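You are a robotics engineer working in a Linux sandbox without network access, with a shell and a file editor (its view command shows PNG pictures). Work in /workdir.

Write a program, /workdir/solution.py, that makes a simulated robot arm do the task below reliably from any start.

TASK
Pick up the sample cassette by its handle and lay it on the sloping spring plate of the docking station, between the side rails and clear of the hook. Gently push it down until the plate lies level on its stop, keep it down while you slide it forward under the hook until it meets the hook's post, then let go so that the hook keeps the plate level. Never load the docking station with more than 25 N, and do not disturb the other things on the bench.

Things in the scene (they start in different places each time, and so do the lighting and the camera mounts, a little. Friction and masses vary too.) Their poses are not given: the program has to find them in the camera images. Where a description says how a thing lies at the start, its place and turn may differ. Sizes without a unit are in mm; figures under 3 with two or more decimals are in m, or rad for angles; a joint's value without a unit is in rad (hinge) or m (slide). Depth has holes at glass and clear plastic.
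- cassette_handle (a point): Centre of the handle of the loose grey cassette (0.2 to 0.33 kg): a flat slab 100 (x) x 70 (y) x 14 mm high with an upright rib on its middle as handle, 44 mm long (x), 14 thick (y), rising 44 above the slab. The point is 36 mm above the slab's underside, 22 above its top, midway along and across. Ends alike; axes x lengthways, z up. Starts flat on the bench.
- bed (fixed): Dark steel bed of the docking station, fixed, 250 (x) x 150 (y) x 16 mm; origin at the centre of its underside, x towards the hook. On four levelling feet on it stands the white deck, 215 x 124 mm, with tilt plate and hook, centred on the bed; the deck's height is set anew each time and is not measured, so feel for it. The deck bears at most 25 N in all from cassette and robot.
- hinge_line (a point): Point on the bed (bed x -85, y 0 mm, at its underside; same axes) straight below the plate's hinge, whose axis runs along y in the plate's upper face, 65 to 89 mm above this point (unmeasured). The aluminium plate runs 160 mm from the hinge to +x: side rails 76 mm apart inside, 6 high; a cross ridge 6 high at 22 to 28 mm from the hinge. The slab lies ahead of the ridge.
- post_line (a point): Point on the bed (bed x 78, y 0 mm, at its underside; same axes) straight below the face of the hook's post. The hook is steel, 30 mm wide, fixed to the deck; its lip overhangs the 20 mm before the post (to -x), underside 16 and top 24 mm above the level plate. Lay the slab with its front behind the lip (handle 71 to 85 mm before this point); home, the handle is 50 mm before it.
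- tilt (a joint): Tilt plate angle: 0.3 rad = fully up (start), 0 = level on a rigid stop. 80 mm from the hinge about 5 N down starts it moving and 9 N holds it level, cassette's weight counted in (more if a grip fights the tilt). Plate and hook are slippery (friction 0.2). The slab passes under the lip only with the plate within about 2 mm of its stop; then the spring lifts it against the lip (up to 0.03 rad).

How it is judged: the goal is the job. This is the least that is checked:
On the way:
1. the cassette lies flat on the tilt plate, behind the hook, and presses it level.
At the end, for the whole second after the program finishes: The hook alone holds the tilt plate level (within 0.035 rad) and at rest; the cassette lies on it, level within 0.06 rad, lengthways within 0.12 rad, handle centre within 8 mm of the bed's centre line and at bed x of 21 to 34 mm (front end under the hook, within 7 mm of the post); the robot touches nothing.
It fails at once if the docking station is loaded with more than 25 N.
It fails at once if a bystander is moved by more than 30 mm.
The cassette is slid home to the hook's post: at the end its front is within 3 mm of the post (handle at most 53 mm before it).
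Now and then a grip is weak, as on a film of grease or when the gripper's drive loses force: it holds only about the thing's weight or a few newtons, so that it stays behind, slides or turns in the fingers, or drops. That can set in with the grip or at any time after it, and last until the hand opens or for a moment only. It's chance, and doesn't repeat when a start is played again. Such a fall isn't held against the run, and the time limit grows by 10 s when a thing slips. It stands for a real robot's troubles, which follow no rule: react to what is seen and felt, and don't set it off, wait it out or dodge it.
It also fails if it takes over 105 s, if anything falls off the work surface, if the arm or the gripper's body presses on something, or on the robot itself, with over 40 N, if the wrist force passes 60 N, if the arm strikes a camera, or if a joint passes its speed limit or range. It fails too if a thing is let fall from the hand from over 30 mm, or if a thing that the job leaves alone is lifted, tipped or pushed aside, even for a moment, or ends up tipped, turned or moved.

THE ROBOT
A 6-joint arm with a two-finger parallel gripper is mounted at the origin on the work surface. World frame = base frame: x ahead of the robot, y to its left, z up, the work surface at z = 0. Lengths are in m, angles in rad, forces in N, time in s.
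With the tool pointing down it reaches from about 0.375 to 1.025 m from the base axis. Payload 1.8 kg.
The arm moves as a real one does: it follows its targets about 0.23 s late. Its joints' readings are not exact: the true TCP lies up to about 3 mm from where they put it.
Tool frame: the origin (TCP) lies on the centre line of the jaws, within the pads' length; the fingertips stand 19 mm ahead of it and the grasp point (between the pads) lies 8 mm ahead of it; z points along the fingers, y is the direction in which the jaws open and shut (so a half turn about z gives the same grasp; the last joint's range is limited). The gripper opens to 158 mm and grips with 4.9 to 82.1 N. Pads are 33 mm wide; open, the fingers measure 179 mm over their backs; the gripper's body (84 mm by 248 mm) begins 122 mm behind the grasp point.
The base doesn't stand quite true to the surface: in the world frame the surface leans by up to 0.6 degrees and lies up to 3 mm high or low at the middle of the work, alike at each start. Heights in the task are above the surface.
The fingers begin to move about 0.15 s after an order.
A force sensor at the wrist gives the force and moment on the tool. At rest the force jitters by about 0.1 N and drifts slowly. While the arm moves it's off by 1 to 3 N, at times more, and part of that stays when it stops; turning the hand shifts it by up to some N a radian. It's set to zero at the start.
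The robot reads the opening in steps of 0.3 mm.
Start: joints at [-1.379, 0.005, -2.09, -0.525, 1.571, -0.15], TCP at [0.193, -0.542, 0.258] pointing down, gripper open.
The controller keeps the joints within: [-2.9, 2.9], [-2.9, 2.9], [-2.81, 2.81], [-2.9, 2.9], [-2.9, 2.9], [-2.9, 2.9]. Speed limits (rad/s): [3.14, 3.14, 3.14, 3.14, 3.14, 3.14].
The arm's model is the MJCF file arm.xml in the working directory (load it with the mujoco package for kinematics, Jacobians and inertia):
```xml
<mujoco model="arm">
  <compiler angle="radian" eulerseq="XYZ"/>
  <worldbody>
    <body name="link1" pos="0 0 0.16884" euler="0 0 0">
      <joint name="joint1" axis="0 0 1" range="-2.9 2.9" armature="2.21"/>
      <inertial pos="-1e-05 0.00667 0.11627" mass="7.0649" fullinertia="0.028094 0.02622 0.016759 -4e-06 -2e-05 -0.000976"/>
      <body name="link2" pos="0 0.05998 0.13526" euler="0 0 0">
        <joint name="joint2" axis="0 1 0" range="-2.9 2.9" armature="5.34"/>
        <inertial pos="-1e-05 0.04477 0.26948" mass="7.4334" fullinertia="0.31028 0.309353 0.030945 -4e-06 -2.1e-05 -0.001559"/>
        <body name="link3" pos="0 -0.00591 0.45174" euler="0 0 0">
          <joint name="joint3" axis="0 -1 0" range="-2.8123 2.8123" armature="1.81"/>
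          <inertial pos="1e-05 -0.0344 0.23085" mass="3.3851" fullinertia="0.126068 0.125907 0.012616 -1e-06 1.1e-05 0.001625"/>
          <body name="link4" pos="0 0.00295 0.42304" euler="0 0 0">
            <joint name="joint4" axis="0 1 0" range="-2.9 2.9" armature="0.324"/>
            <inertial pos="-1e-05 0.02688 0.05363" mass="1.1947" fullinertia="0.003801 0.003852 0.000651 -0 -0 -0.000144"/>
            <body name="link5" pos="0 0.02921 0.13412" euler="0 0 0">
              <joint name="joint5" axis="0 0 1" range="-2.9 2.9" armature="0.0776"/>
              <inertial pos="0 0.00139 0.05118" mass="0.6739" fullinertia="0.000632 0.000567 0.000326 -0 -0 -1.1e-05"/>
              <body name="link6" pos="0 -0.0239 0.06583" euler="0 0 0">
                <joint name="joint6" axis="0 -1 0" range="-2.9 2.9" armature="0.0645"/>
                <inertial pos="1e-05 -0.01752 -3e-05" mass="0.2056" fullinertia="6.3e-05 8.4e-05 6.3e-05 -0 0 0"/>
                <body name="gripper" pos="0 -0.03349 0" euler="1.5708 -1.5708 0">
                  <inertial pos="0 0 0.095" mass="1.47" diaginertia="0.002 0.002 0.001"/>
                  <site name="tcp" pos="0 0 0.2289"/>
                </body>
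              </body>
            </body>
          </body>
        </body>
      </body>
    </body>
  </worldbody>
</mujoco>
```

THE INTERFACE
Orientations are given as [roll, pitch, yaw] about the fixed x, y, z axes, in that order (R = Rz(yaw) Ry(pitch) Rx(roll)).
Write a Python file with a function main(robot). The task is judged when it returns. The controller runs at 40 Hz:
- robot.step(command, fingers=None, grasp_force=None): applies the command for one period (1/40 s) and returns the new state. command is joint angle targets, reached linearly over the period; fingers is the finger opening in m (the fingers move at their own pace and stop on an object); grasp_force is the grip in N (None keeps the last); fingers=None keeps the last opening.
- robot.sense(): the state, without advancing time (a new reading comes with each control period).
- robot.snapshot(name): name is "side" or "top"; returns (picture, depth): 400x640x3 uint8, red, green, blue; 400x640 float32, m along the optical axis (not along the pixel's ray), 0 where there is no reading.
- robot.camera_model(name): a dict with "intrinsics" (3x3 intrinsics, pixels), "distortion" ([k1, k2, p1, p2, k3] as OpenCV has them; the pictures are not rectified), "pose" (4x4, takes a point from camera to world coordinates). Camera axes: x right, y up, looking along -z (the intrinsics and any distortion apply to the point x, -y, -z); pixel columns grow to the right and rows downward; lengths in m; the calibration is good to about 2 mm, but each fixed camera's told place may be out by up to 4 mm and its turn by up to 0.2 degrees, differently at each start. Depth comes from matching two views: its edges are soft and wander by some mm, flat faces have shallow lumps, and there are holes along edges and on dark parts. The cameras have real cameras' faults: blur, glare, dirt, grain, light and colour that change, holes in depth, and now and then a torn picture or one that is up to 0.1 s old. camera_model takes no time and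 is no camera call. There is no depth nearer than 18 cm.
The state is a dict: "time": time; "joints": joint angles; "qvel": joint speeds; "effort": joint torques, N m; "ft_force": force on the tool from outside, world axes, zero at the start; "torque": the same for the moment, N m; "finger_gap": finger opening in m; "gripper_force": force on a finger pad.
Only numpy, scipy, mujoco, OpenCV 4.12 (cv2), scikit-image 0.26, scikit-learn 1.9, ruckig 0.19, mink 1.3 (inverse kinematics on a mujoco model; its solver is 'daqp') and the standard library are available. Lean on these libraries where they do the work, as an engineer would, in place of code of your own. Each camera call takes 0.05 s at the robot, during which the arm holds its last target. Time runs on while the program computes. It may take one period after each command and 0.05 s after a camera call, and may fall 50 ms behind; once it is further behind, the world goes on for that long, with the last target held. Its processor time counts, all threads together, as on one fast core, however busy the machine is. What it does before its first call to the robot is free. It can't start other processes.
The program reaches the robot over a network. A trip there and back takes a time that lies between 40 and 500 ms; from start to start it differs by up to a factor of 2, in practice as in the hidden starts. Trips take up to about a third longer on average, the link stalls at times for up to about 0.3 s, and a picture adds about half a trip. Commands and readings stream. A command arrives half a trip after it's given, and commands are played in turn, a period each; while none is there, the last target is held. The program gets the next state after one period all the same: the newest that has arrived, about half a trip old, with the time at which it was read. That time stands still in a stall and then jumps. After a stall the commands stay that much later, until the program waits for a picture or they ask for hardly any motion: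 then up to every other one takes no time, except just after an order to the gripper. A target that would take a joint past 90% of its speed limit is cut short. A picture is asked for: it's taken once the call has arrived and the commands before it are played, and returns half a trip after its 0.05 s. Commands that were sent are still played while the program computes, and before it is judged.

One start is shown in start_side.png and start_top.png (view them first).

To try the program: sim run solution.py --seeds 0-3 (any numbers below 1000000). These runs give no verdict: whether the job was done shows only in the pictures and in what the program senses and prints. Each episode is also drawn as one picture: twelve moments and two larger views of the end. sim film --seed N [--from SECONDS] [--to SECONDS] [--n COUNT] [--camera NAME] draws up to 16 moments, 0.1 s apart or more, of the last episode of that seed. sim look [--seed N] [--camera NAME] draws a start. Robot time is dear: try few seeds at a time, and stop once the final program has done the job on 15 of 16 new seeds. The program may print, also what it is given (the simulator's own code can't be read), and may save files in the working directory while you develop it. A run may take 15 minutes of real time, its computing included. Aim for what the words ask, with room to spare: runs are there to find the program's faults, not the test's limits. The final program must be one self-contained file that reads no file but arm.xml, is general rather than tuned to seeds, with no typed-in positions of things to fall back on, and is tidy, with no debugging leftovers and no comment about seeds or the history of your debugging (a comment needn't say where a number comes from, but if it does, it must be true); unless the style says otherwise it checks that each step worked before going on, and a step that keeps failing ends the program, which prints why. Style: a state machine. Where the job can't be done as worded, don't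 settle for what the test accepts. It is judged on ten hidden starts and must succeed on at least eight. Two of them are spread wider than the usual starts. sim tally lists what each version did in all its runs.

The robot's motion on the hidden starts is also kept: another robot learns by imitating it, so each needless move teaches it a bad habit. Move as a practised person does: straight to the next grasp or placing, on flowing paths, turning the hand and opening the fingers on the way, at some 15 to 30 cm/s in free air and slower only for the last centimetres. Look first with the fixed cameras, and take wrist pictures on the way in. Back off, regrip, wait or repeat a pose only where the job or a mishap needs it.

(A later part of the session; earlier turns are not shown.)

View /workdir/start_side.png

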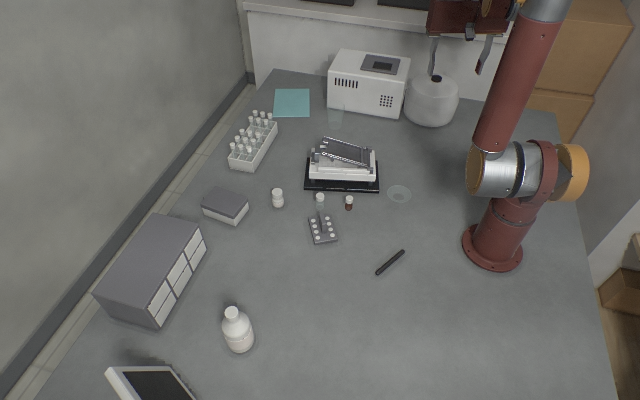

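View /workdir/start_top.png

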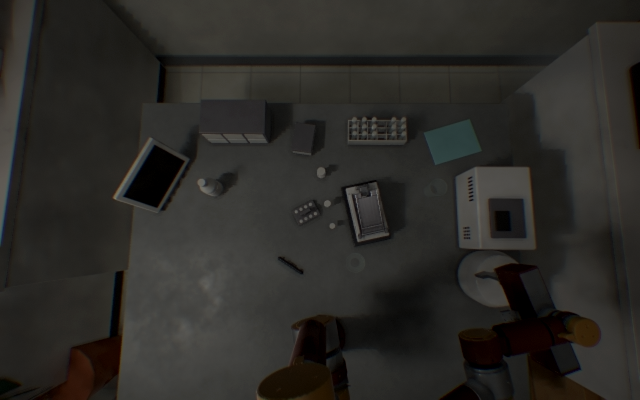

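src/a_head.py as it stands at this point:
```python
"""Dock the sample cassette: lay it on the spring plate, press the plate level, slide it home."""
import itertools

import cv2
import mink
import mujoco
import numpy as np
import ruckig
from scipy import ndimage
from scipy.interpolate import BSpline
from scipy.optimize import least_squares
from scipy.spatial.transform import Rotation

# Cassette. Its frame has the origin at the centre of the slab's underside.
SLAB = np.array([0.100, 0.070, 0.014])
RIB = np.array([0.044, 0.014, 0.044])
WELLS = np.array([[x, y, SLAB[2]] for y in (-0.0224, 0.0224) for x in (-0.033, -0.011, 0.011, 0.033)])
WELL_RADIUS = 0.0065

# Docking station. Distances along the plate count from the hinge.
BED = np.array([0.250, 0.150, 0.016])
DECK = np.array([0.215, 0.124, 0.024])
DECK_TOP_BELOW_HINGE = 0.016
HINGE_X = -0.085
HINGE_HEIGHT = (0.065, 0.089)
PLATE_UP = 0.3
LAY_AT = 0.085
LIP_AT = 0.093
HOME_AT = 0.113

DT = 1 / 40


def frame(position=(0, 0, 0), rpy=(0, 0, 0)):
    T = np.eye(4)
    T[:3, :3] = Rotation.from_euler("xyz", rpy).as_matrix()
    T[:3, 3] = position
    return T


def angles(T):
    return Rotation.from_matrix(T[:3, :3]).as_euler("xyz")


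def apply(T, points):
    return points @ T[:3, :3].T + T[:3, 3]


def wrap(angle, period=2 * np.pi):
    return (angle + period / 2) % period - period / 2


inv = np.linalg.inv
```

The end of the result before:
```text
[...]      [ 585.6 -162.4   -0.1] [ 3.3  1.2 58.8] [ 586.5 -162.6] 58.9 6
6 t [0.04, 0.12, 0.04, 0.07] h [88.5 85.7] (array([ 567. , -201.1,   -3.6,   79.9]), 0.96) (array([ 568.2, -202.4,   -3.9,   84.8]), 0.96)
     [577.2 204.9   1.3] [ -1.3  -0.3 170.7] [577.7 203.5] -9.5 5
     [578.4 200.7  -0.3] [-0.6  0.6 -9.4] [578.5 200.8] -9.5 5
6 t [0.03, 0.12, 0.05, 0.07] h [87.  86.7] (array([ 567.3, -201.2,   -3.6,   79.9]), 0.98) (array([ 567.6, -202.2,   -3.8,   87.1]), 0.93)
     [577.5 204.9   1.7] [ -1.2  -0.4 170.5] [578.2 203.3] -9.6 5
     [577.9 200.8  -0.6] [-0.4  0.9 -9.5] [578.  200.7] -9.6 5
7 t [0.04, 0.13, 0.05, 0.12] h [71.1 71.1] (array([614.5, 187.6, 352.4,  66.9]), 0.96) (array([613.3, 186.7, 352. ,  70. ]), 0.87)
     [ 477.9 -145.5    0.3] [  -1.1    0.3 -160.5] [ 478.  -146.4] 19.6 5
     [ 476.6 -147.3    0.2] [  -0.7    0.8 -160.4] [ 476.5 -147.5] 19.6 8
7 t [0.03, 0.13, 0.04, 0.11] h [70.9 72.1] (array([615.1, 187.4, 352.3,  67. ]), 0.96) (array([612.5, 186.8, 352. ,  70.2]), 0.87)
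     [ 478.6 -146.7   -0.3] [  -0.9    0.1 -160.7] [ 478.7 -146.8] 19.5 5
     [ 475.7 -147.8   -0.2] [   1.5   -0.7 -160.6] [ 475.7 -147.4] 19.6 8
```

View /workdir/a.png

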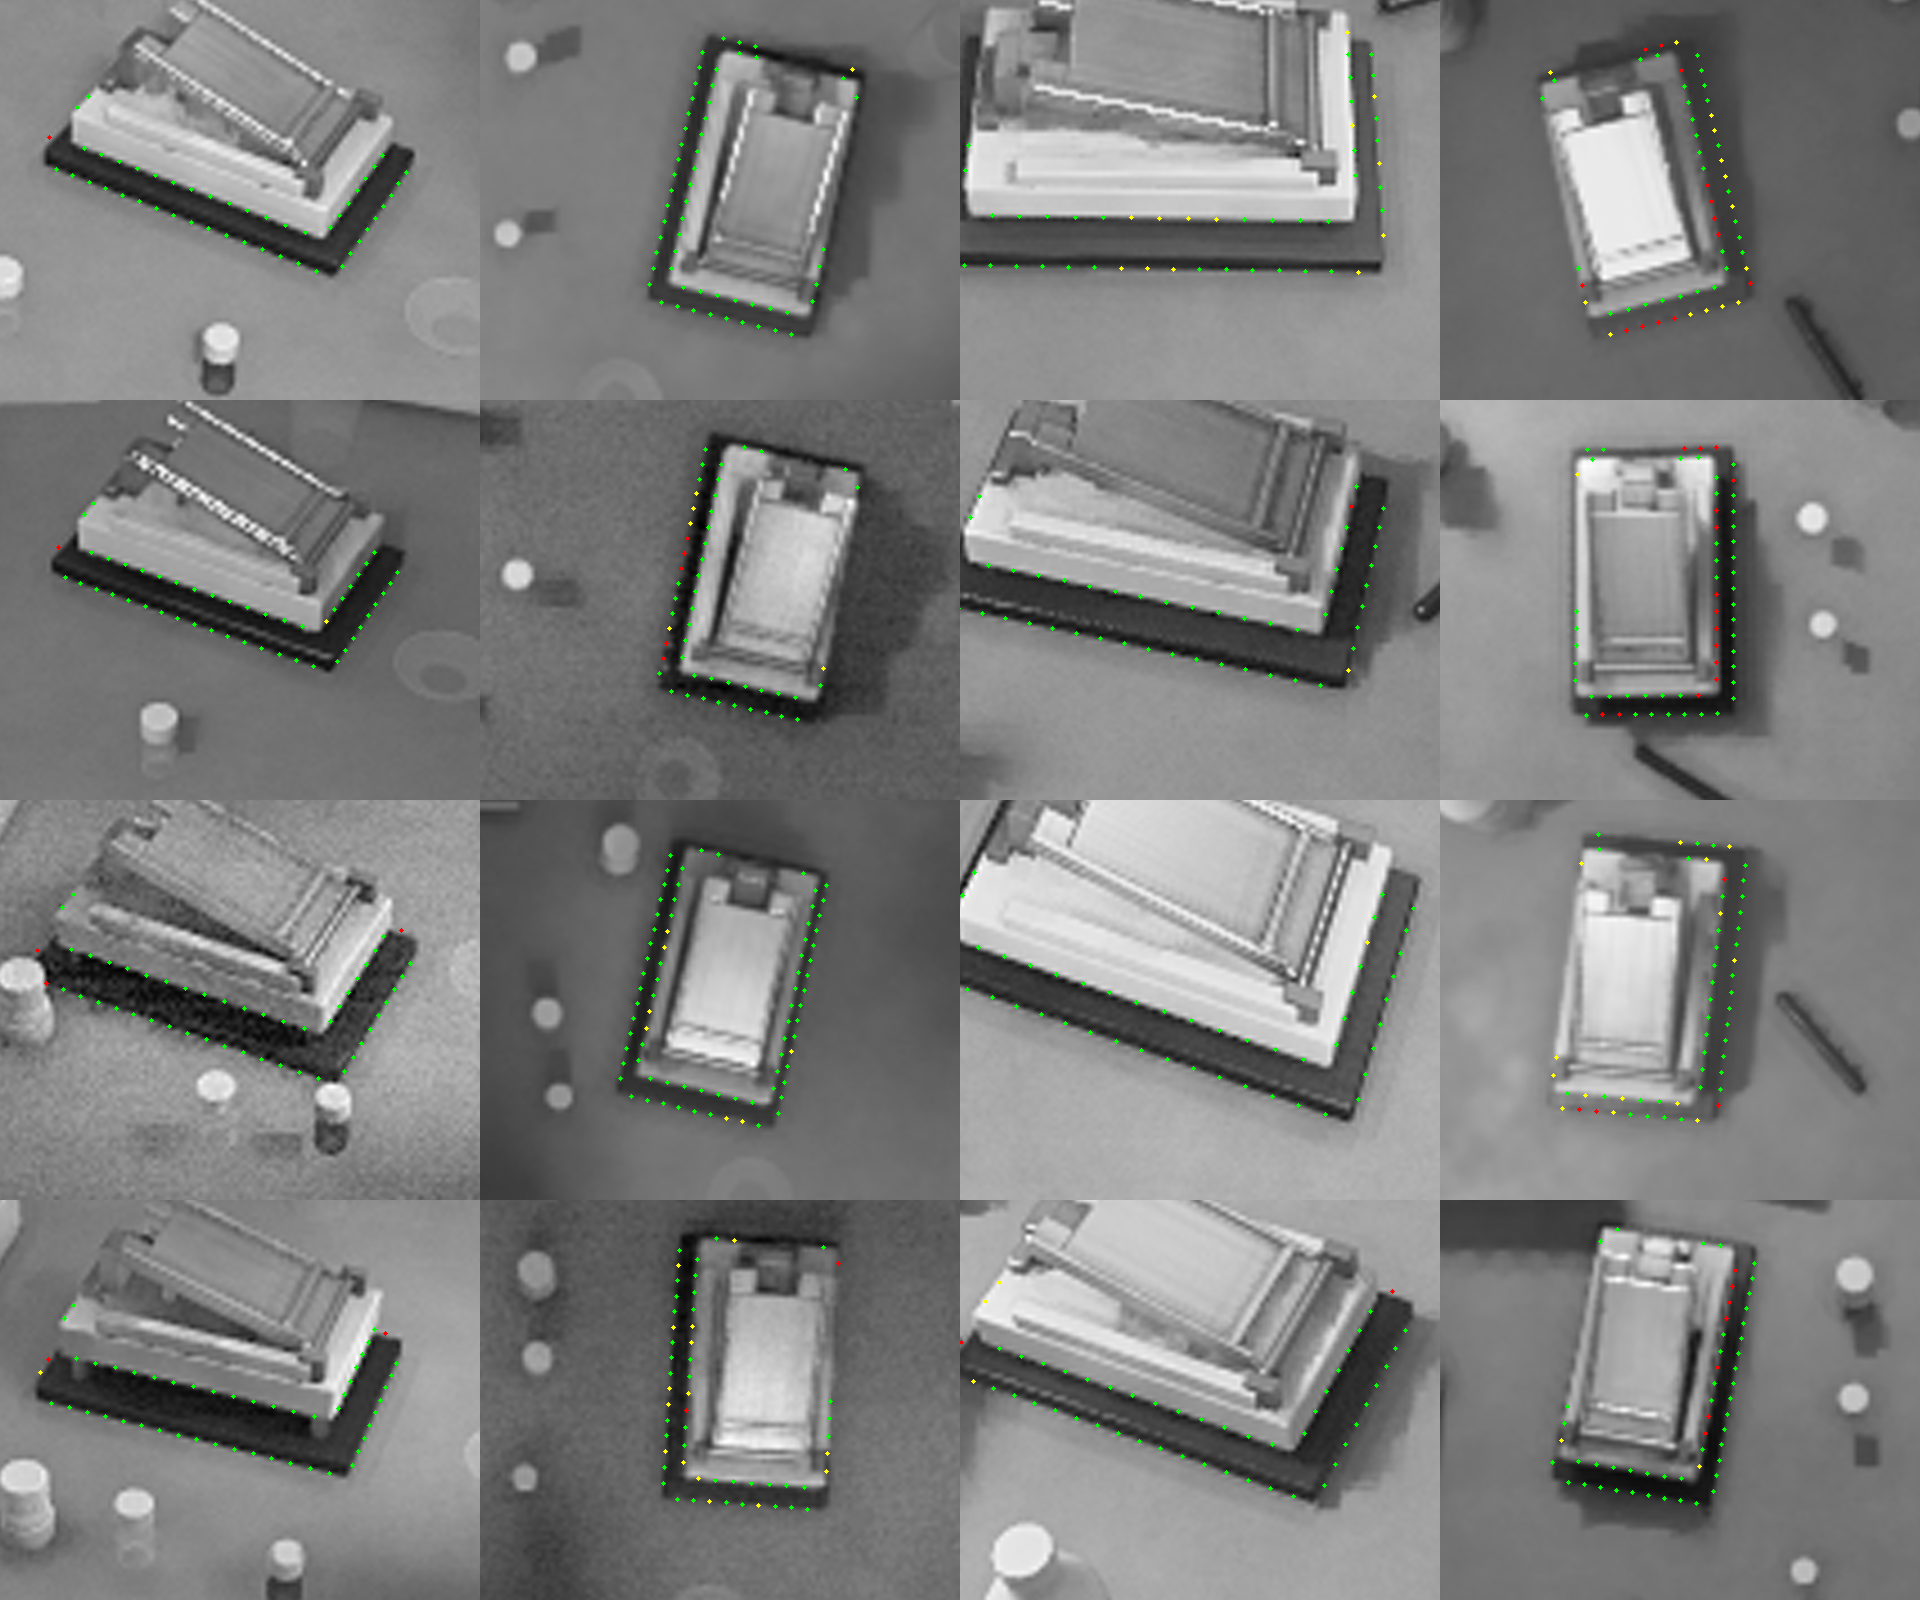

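```bash
cd /workdir; sed -i 's/DECK = np.array(\[0.215, 0.124, 0.024\])/DECK = np.array([0.215, 0.124, 0.026])/; s/DECK_TOP_BELOW_HINGE = 0.016/DECK_TOP_BELOW_HINGE = 0.020/' src/a_head.py
cat > src/c_arm.py <<'E'


# ---------------------------------------------------------------- motion
# The hand frame sits at the TCP with z up: it is the tool frame turned half round about x.

TOOL_IN_HAND = np.diag([1.0, -1, -1, 1])
TURN_RADIUS = 0.2  # m of path that a radian of hand turn counts for


class Arm:
    """Streams hand poses, given in the bench frame, and keeps the latest readings."""

    def __init__(self, robot, model):
        self.robot, self.model = robot, model
        self.data = mujoco.MjData(model)
        self.bench = np.eye(4)
        self.state = robot.sense()
        self.solver = mink.Configuration(model, self.state["joints"])
        self.task = mink.FrameTask("tcp", "site", position_cost=1.0, orientation_cost=0.3)
        self.limits = [mink.ConfigurationLimit(model)]

    def forward(self, joints):
        self.data.qpos[:] = joints
        mujoco.mj_kinematics(self.model, self.data)
        tool = np.eye(4)
        tool[:3, :3], tool[:3, 3] = self.data.site_xmat[0].reshape(3, 3), self.data.site_xpos[0]
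        return inv(self.bench) @ tool @ TOOL_IN_HAND

    @property
    def target(self):
        return self.forward(self.solver.q)

    @property
    def pose(self):
        return self.forward(self.state["joints"])

    def send(self, pose=None, fingers=None, grip=None):
        if pose is not None:
            self.task.set_target(mink.SE3.from_matrix(self.bench @ pose @ TOOL_IN_HAND))
            for _ in range(2):
                velocity = mink.solve_ik(self.solver, [self.task], DT, "daqp", damping=1e-6, limits=self.limits)
                self.solver.integrate_inplace(velocity, DT)
        self.state = self.robot.step(self.solver.q, fingers=fingers, grasp_force=grip)


def progress(legs, acceleration):
    """Distance along a path for each period. A leg is (distance at its end, top speed, speed at its end)."""
    request, done = ruckig.InputParameter(1), []
    request.max_acceleration, request.max_jerk = [acceleration], [6 * acceleration]
    request.current_position, request.current_velocity, request.current_acceleration = [0.0], [0.0], [0.0]
    t = DT
    for end, speed, end_speed in legs:
        request.target_position, request.target_velocity, request.max_velocity = [end], [end_speed], [speed]
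        leg = ruckig.Trajectory(1)
        ruckig.Ruckig(1).calculate(request, leg)
        while t < leg.duration:
            done.append(leg.at_time(t)[0][0])
            t += DT
        t -= leg.duration
        request.current_position, request.current_velocity = [end], [end_speed]
    return np.array(done + [legs[-1][0]])


def glide(poses, speed=0.28, landing=0.0, landing_speed=0.05):
    """Poses, one for each period, on a smooth curve from the first pose to the last, drawn towards those between."""
    knots = np.array([np.r_[pose[:3, 3], angles(pose)] for pose in poses])
    knots[:, 5] = np.unwrap(knots[:, 5])
    degree = min(2, len(knots) - 1)
    spline = BSpline(np.r_[[0] * degree, np.linspace(0, 1, len(knots) - degree + 1), [1] * degree], knots, degree)
    u = np.linspace(0, 1, 1000)
    length = np.r_[0, np.linalg.norm(np.diff(spline(u), axis=0) * np.repeat([1, TURN_RADIUS], 3), axis=1).cumsum()]
    legs = [(length[-1] - landing, speed, landing_speed)] if 0 < 2 * landing < length[-1] else []
    legs.append((length[-1], landing_speed if landing else speed, 0.0))
    return [frame(row[:3], row[3:]) for row in spline(np.interp(progress(legs, 0.6), length, u))]
E
cat > src/rec.py <<'E'

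import pickle, os, time as _time
DBG=[]
class Rec:
    def __init__(s,r): s.r=r; s.log=[]; s.pics=[]; s.tag=''; s.notes={}
    def sense(s): return s.r.sense()
    def camera_model(s,n): return s.r.camera_model(n)
    def step(s,q,fingers=None,grasp_force=None):
        st=s.r.step(q,fingers=fingers,grasp_force=grasp_force); s.log.append((s.tag,np.array(q),fingers,st)); return st
    def snapshot(s,n):
        p=s.r.snapshot(n); s.pics.append((s.tag,n,len(s.log),p,s.r.sense())); return p
    def save(s):
        m={n:s.r.camera_model(n) for n in('side','top')}
        f='data/r_%06d_%d.pkl'%(int(m['top']['pose'][0,3]*1e6),len(os.listdir('data')))
        pickle.dump(dict(log=s.log,pics=s.pics,m=m,notes=s.notes),open(f,'wb')); print('saved',f)
E
cat > src/exp1.py <<'E'
MODEL=mujoco.MjModel.from_xml_path('arm.xml')
def main(robot):
    r=Rec(robot)
    try: run(r)
    finally: r.save()
def run(r):
    np.set_printoptions(precision=4,suppress=True)
    arm=Arm(r,MODEL); N=('side','top')
    P=[r.snapshot(n) for n in N]
    cams=[Camera(r.camera_model(n),p[1]) for n,p in zip(N,P)]
    bench=frame(WORK_CENTRE,np.mean([c.lean for c in cams],0))@frame(-WORK_CENTRE)
    for c in cams:c.level(bench)
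    arm.bench=bench
    V=[View(c,*p) for c,p in zip(cams,P)]
    d=np.r_[match_dock(height_map(V)),.077]; d[3]=np.nanmean([hinge_height_from_depth(v,d) for v in V])
    F=[fit_dock(v,d)[0] for v in V]; dock=np.mean(F,0); dock[3]=F[0][3]; dock[2]=wrap(dock[2])
    c=search_cassette(V[1]); c=frame((*c[:2,3],0),(0,0,wrap(angles(c)[2],np.pi)))
    C=[fit_cassette(v,c,(.01,.01,0,0,0,.1))[0] for v in V]
    c=frame((C[0][:3,3]+C[1][:3,3])/2,(0,0,(angles(C[0])[2]+angles(C[1])[2])/2))
    r.notes.update(bench=bench,dock=dock,F=F,c=c)
    print(dock,c[:3,3])
    G=frame((0,0,.041)); g=c@G
    def go(tag,ps,fingers=None,**k):
        r.tag=tag
        for p in glide([arm.target]+ps,**k): arm.send(p,fingers)
    def wait(tag,n,f=None,gr=None):
        r.tag=tag
        for i in range(n): arm.send(None,f,gr)
    up=lambda T,z:frame((T[0,3],T[1,3],z),angles(T))
    mid=frame((.47,(g[1,3]-.54)/2,.26),(0,0,(angles(g)[2]-1.2)/2))
    go('reach',[mid,up(g,.22),up(g,.12),g],fingers=.045,landing=.025)
    wait('settle',25); print('err',(arm.pose-arm.target)[:3,3])
    wait('close',40,0.,40.)
    def onp(t,x=LAY_AT,z=0,y=0): return plate_frame(dock,t)@frame((x,y,z))@G
    h=onp(.3,z=.02)
    go('carry',[up(g,.2),up(onp(.3,z=.09),.24),h],landing=.01)
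    wait('hover',25); print('err',(arm.pose-arm.target)[:3,3])
    for n in N: r.snapshot(n)
    wait('hover',10)
    f0=arm.state['ft_force'].copy(); F=lambda:arm.state['ft_force']-f0
    r.tag='lay'; z=.02
    while F()[2]<2 and z>-.01:
        z-=.008*DT; arm.send(onp(.3,z=z))
    print('contact',z,(inv(onp(.3))@arm.pose)[:3,3]); z=(inv(onp(.3))@arm.pose)[2,3]
    wait('lay',20); r.snapshot('side')
    r.tag='press'; t=.3
    while F()[2]<12.5 and t>-.06:
        t-=(.1 if t>.06 else .015)*DT; arm.send(onp(t,z=z))
    print('stop',t,F()); wait('held',40); print(F())
    for n in N: r.snapshot(n)
    r.tag='slide'; x=LAY_AT; f1=F().copy()
    while F()[0]-f1[0]>-7 and x<HOME_AT+.008 and np.linalg.norm(F())<19:
        x+=(.008 if x<.105 else .003)*DT; arm.send(onp(t,x=x,z=z))
    print('post',x,F()); wait('post',30)
    wait('open',40,.045)
    go('away',[up(arm.target,.25)]); wait('end',10)
    for n in N: r.snapshot(n)
E
cat src/a_head.py src/b_vision.py src/c_arm.py src/rec.py src/exp1.py > e1.py; sim run e1.py --seeds 2
```

```text
seed 2: ran (41.31 s, 0.35 s of it while the program computed)
  peaks (forces smoothed over 0.04 s; joint_speed as a share of its limit): {'wrist_N': 6.18, 'joint_speed': 0.22}
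  printed:
    [ 0.5299 -0.2787 -0.2058  0.0695] [0.5575 0.142  0.    ]
    err [0.0001 0.0006 0.0007]
    err [ 0.0001 -0.0001  0.0006]
    contact -0.01019999999999999 [ 0.     -0.     -0.0066]
    stop -0.06000000000000032 [ 0.3376 -0.9839  5.5862]
    [ 0.2072 -1.1846  5.8084]
    post 0.12105000000000178 [-1.5126  0.4578  4.3935]
    saved data/r_360853_10.pkl
seed 2 drawn, picture: /workdir/pics/film_9_2.png
1 run
```

View /workdir/pics/film_9_2.png

```bash
cd /workdir; python -c "import matplotlib" ; cat > pl.py <<'E'
import pickle,sys,glob,os
DBG=[]
exec(open('src/a_head.py').read()+open('src/b_vision.py').read()+open('src/c_arm.py').read())
M=mujoco.MjModel.from_xml_path('arm.xml')
def load(f):
    o=pickle.load(open(f,'rb'))
    class R:
        def sense(s): return o['log'][0][3]
    a=Arm(R(),M); a.bench=o['notes']['bench']; L=o['log']
    Dk=inv(plate_frame(o['notes']['dock'],0))
    o['Dk']=Dk;o['arm']=a
    o['t']=np.array([l[3]['time'] for l in L]); o['tag']=np.array([l[0] for l in L])
    o['C']=np.array([Dk@a.forward(l[1]) for l in L]); o['P']=np.array([Dk@a.forward(l[3]['joints']) for l in L])
    R_=(Dk@inv(a.bench))[:3,:3]
    o['F']=np.array([R_@l[3]['ft_force'] for l in L]); o['T']=np.array([R_@l[3]['torque'] for l in L])
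    o['gap']=np.array([l[3]['finger_gap'] for l in L]); o['gf']=np.array([l[3]['gripper_force'] for l in L])
    return o
def plot(o,panels,i0,i1,name='a.png',W=1800,Hh=220):
    out=[]
    for title,Y in panels:
        Y=np.asarray(Y).reshape(len(Y),-1)[i0:i1]; im=np.full((Hh,W,3),255,np.uint8); lo,hi=Y.min(),Y.max()+1e-9
        X=70+np.arange(len(Y))*(W-80)/len(Y); fy=lambda v:Hh-12-(v-lo)/(hi-lo)*(Hh-30)
        st=10**np.floor(np.log10((hi-lo)/2)); st*=(1 if (hi-lo)/st<8 else 2)
        for v in np.arange(np.ceil(lo/st)*st,hi,st):
            cv2.line(im,(70,int(fy(v))),(W,int(fy(v))),(225,)*3); cv2.putText(im,'%.4g'%round(v,6),(2,int(fy(v))+4),0,.45,(0,0,0))
        tg=o['tag'][i0:i1]
        for i in range(len(Y)):
            if i==0 or tg[i]!=tg[i-1]: cv2.line(im,(int(X[i]),0),(int(X[i]),Hh),(170,)*3); cv2.putText(im,'%s %.1f'%(tg[i],o['t'][i0+i]),(int(X[i])+2,24+12*(i%3)),0,.4,(80,80,80))
        for k in range(Y.shape[1]): cv2.polylines(im,[np.c_[X,fy(Y[:,k])].astype(np.int32)],False,[(0,0,220),(0,160,0),(220,0,0),(0,0,0)][k%4],1,cv2.LINE_AA)
        cv2.putText(im,title,(80,11),0,.45,(0,0,0)); out.append(im)
    cv2.imwrite(name,np.vstack(out))
def views(o):
    cams={}
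    for tag,n,i,p,st in o['pics']:
        if n not in cams: cams[n]=Camera(o['m'][n],p[1]); cams[n].level(o['notes']['bench'])
    return [(tag,n,i,View(cams[n],*p),p,st) for tag,n,i,p,st in o['pics']]
def crops(o,name='c.png',s=5):
    T=[]
    for tag,n,i,v,p,st in views(o)[2:]:
        c=v.camera.project(apply(inv(o['Dk']),np.array([.085,0,.05])))
        a=cv2.warpAffine(p[0][...,::-1],np.array([[s,0,240-s*c[0]],[0,s,240-s*c[1]]]),(480,480),flags=cv2.INTER_CUBIC); a=(a*255./np.percentile(a,99.7)).clip(0,255).astype(np.uint8); cv2.putText(a,tag+' '+n,(5,15),0,.6,(0,255,0)); T.append(a)
    while len(T)%4:T.append(T[0]*0)
    cv2.imwrite(name,np.vstack([np.hstack(T[i:i+4]) for i in range(0,len(T),4)]))
def last(k=1): return sorted(glob.glob('data/r_*.pkl'),key=os.path.getmtime)[-k]
if __name__=='__main__':
    o=load(last(int(sys.argv[1]) if len(sys.argv)>1 else 1))
    i0=int(np.argmax(o['tag']==sys.argv[2])) if len(sys.argv)>2 else 0
    i1=int(np.argmax(o['tag']==sys.argv[3])) if len(sys.argv)>3 else None
    plot(o,[('pos',o['P'][:,:3,3]*1e3),('cmd-meas',np.clip((o['C']-o['P'])[:,:3,3]*1e3,-5,5)),('F',o['F']),('T',o['T']),('gap,gf',np.c_[np.minimum(o['gap']*1e3,50),o['gf']]),('dt',np.diff(o['t'],prepend=o['t'][0]).clip(0,.3))],i0,i1)
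    if len(o['pics'])>2: crops(o)
E
python pl.py
```

View /workdir/a.png

View /workdir/c.png

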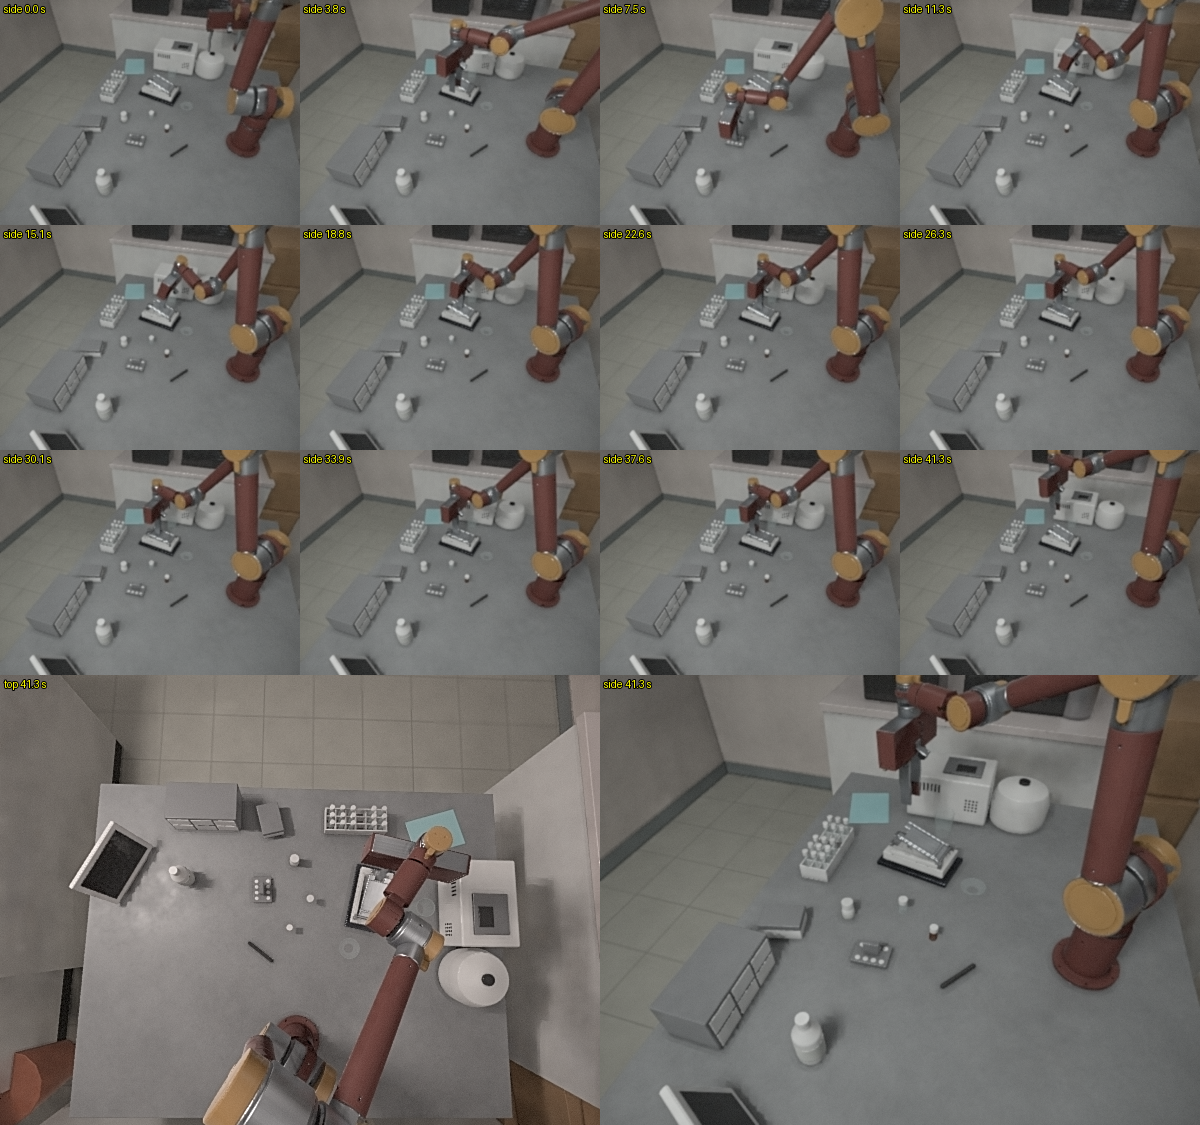

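```text
Traceback (most recent call last):
  File "<string>", line 1, in <module>
    import matplotlib
ModuleNotFoundError: No module named 'matplotlib'
```

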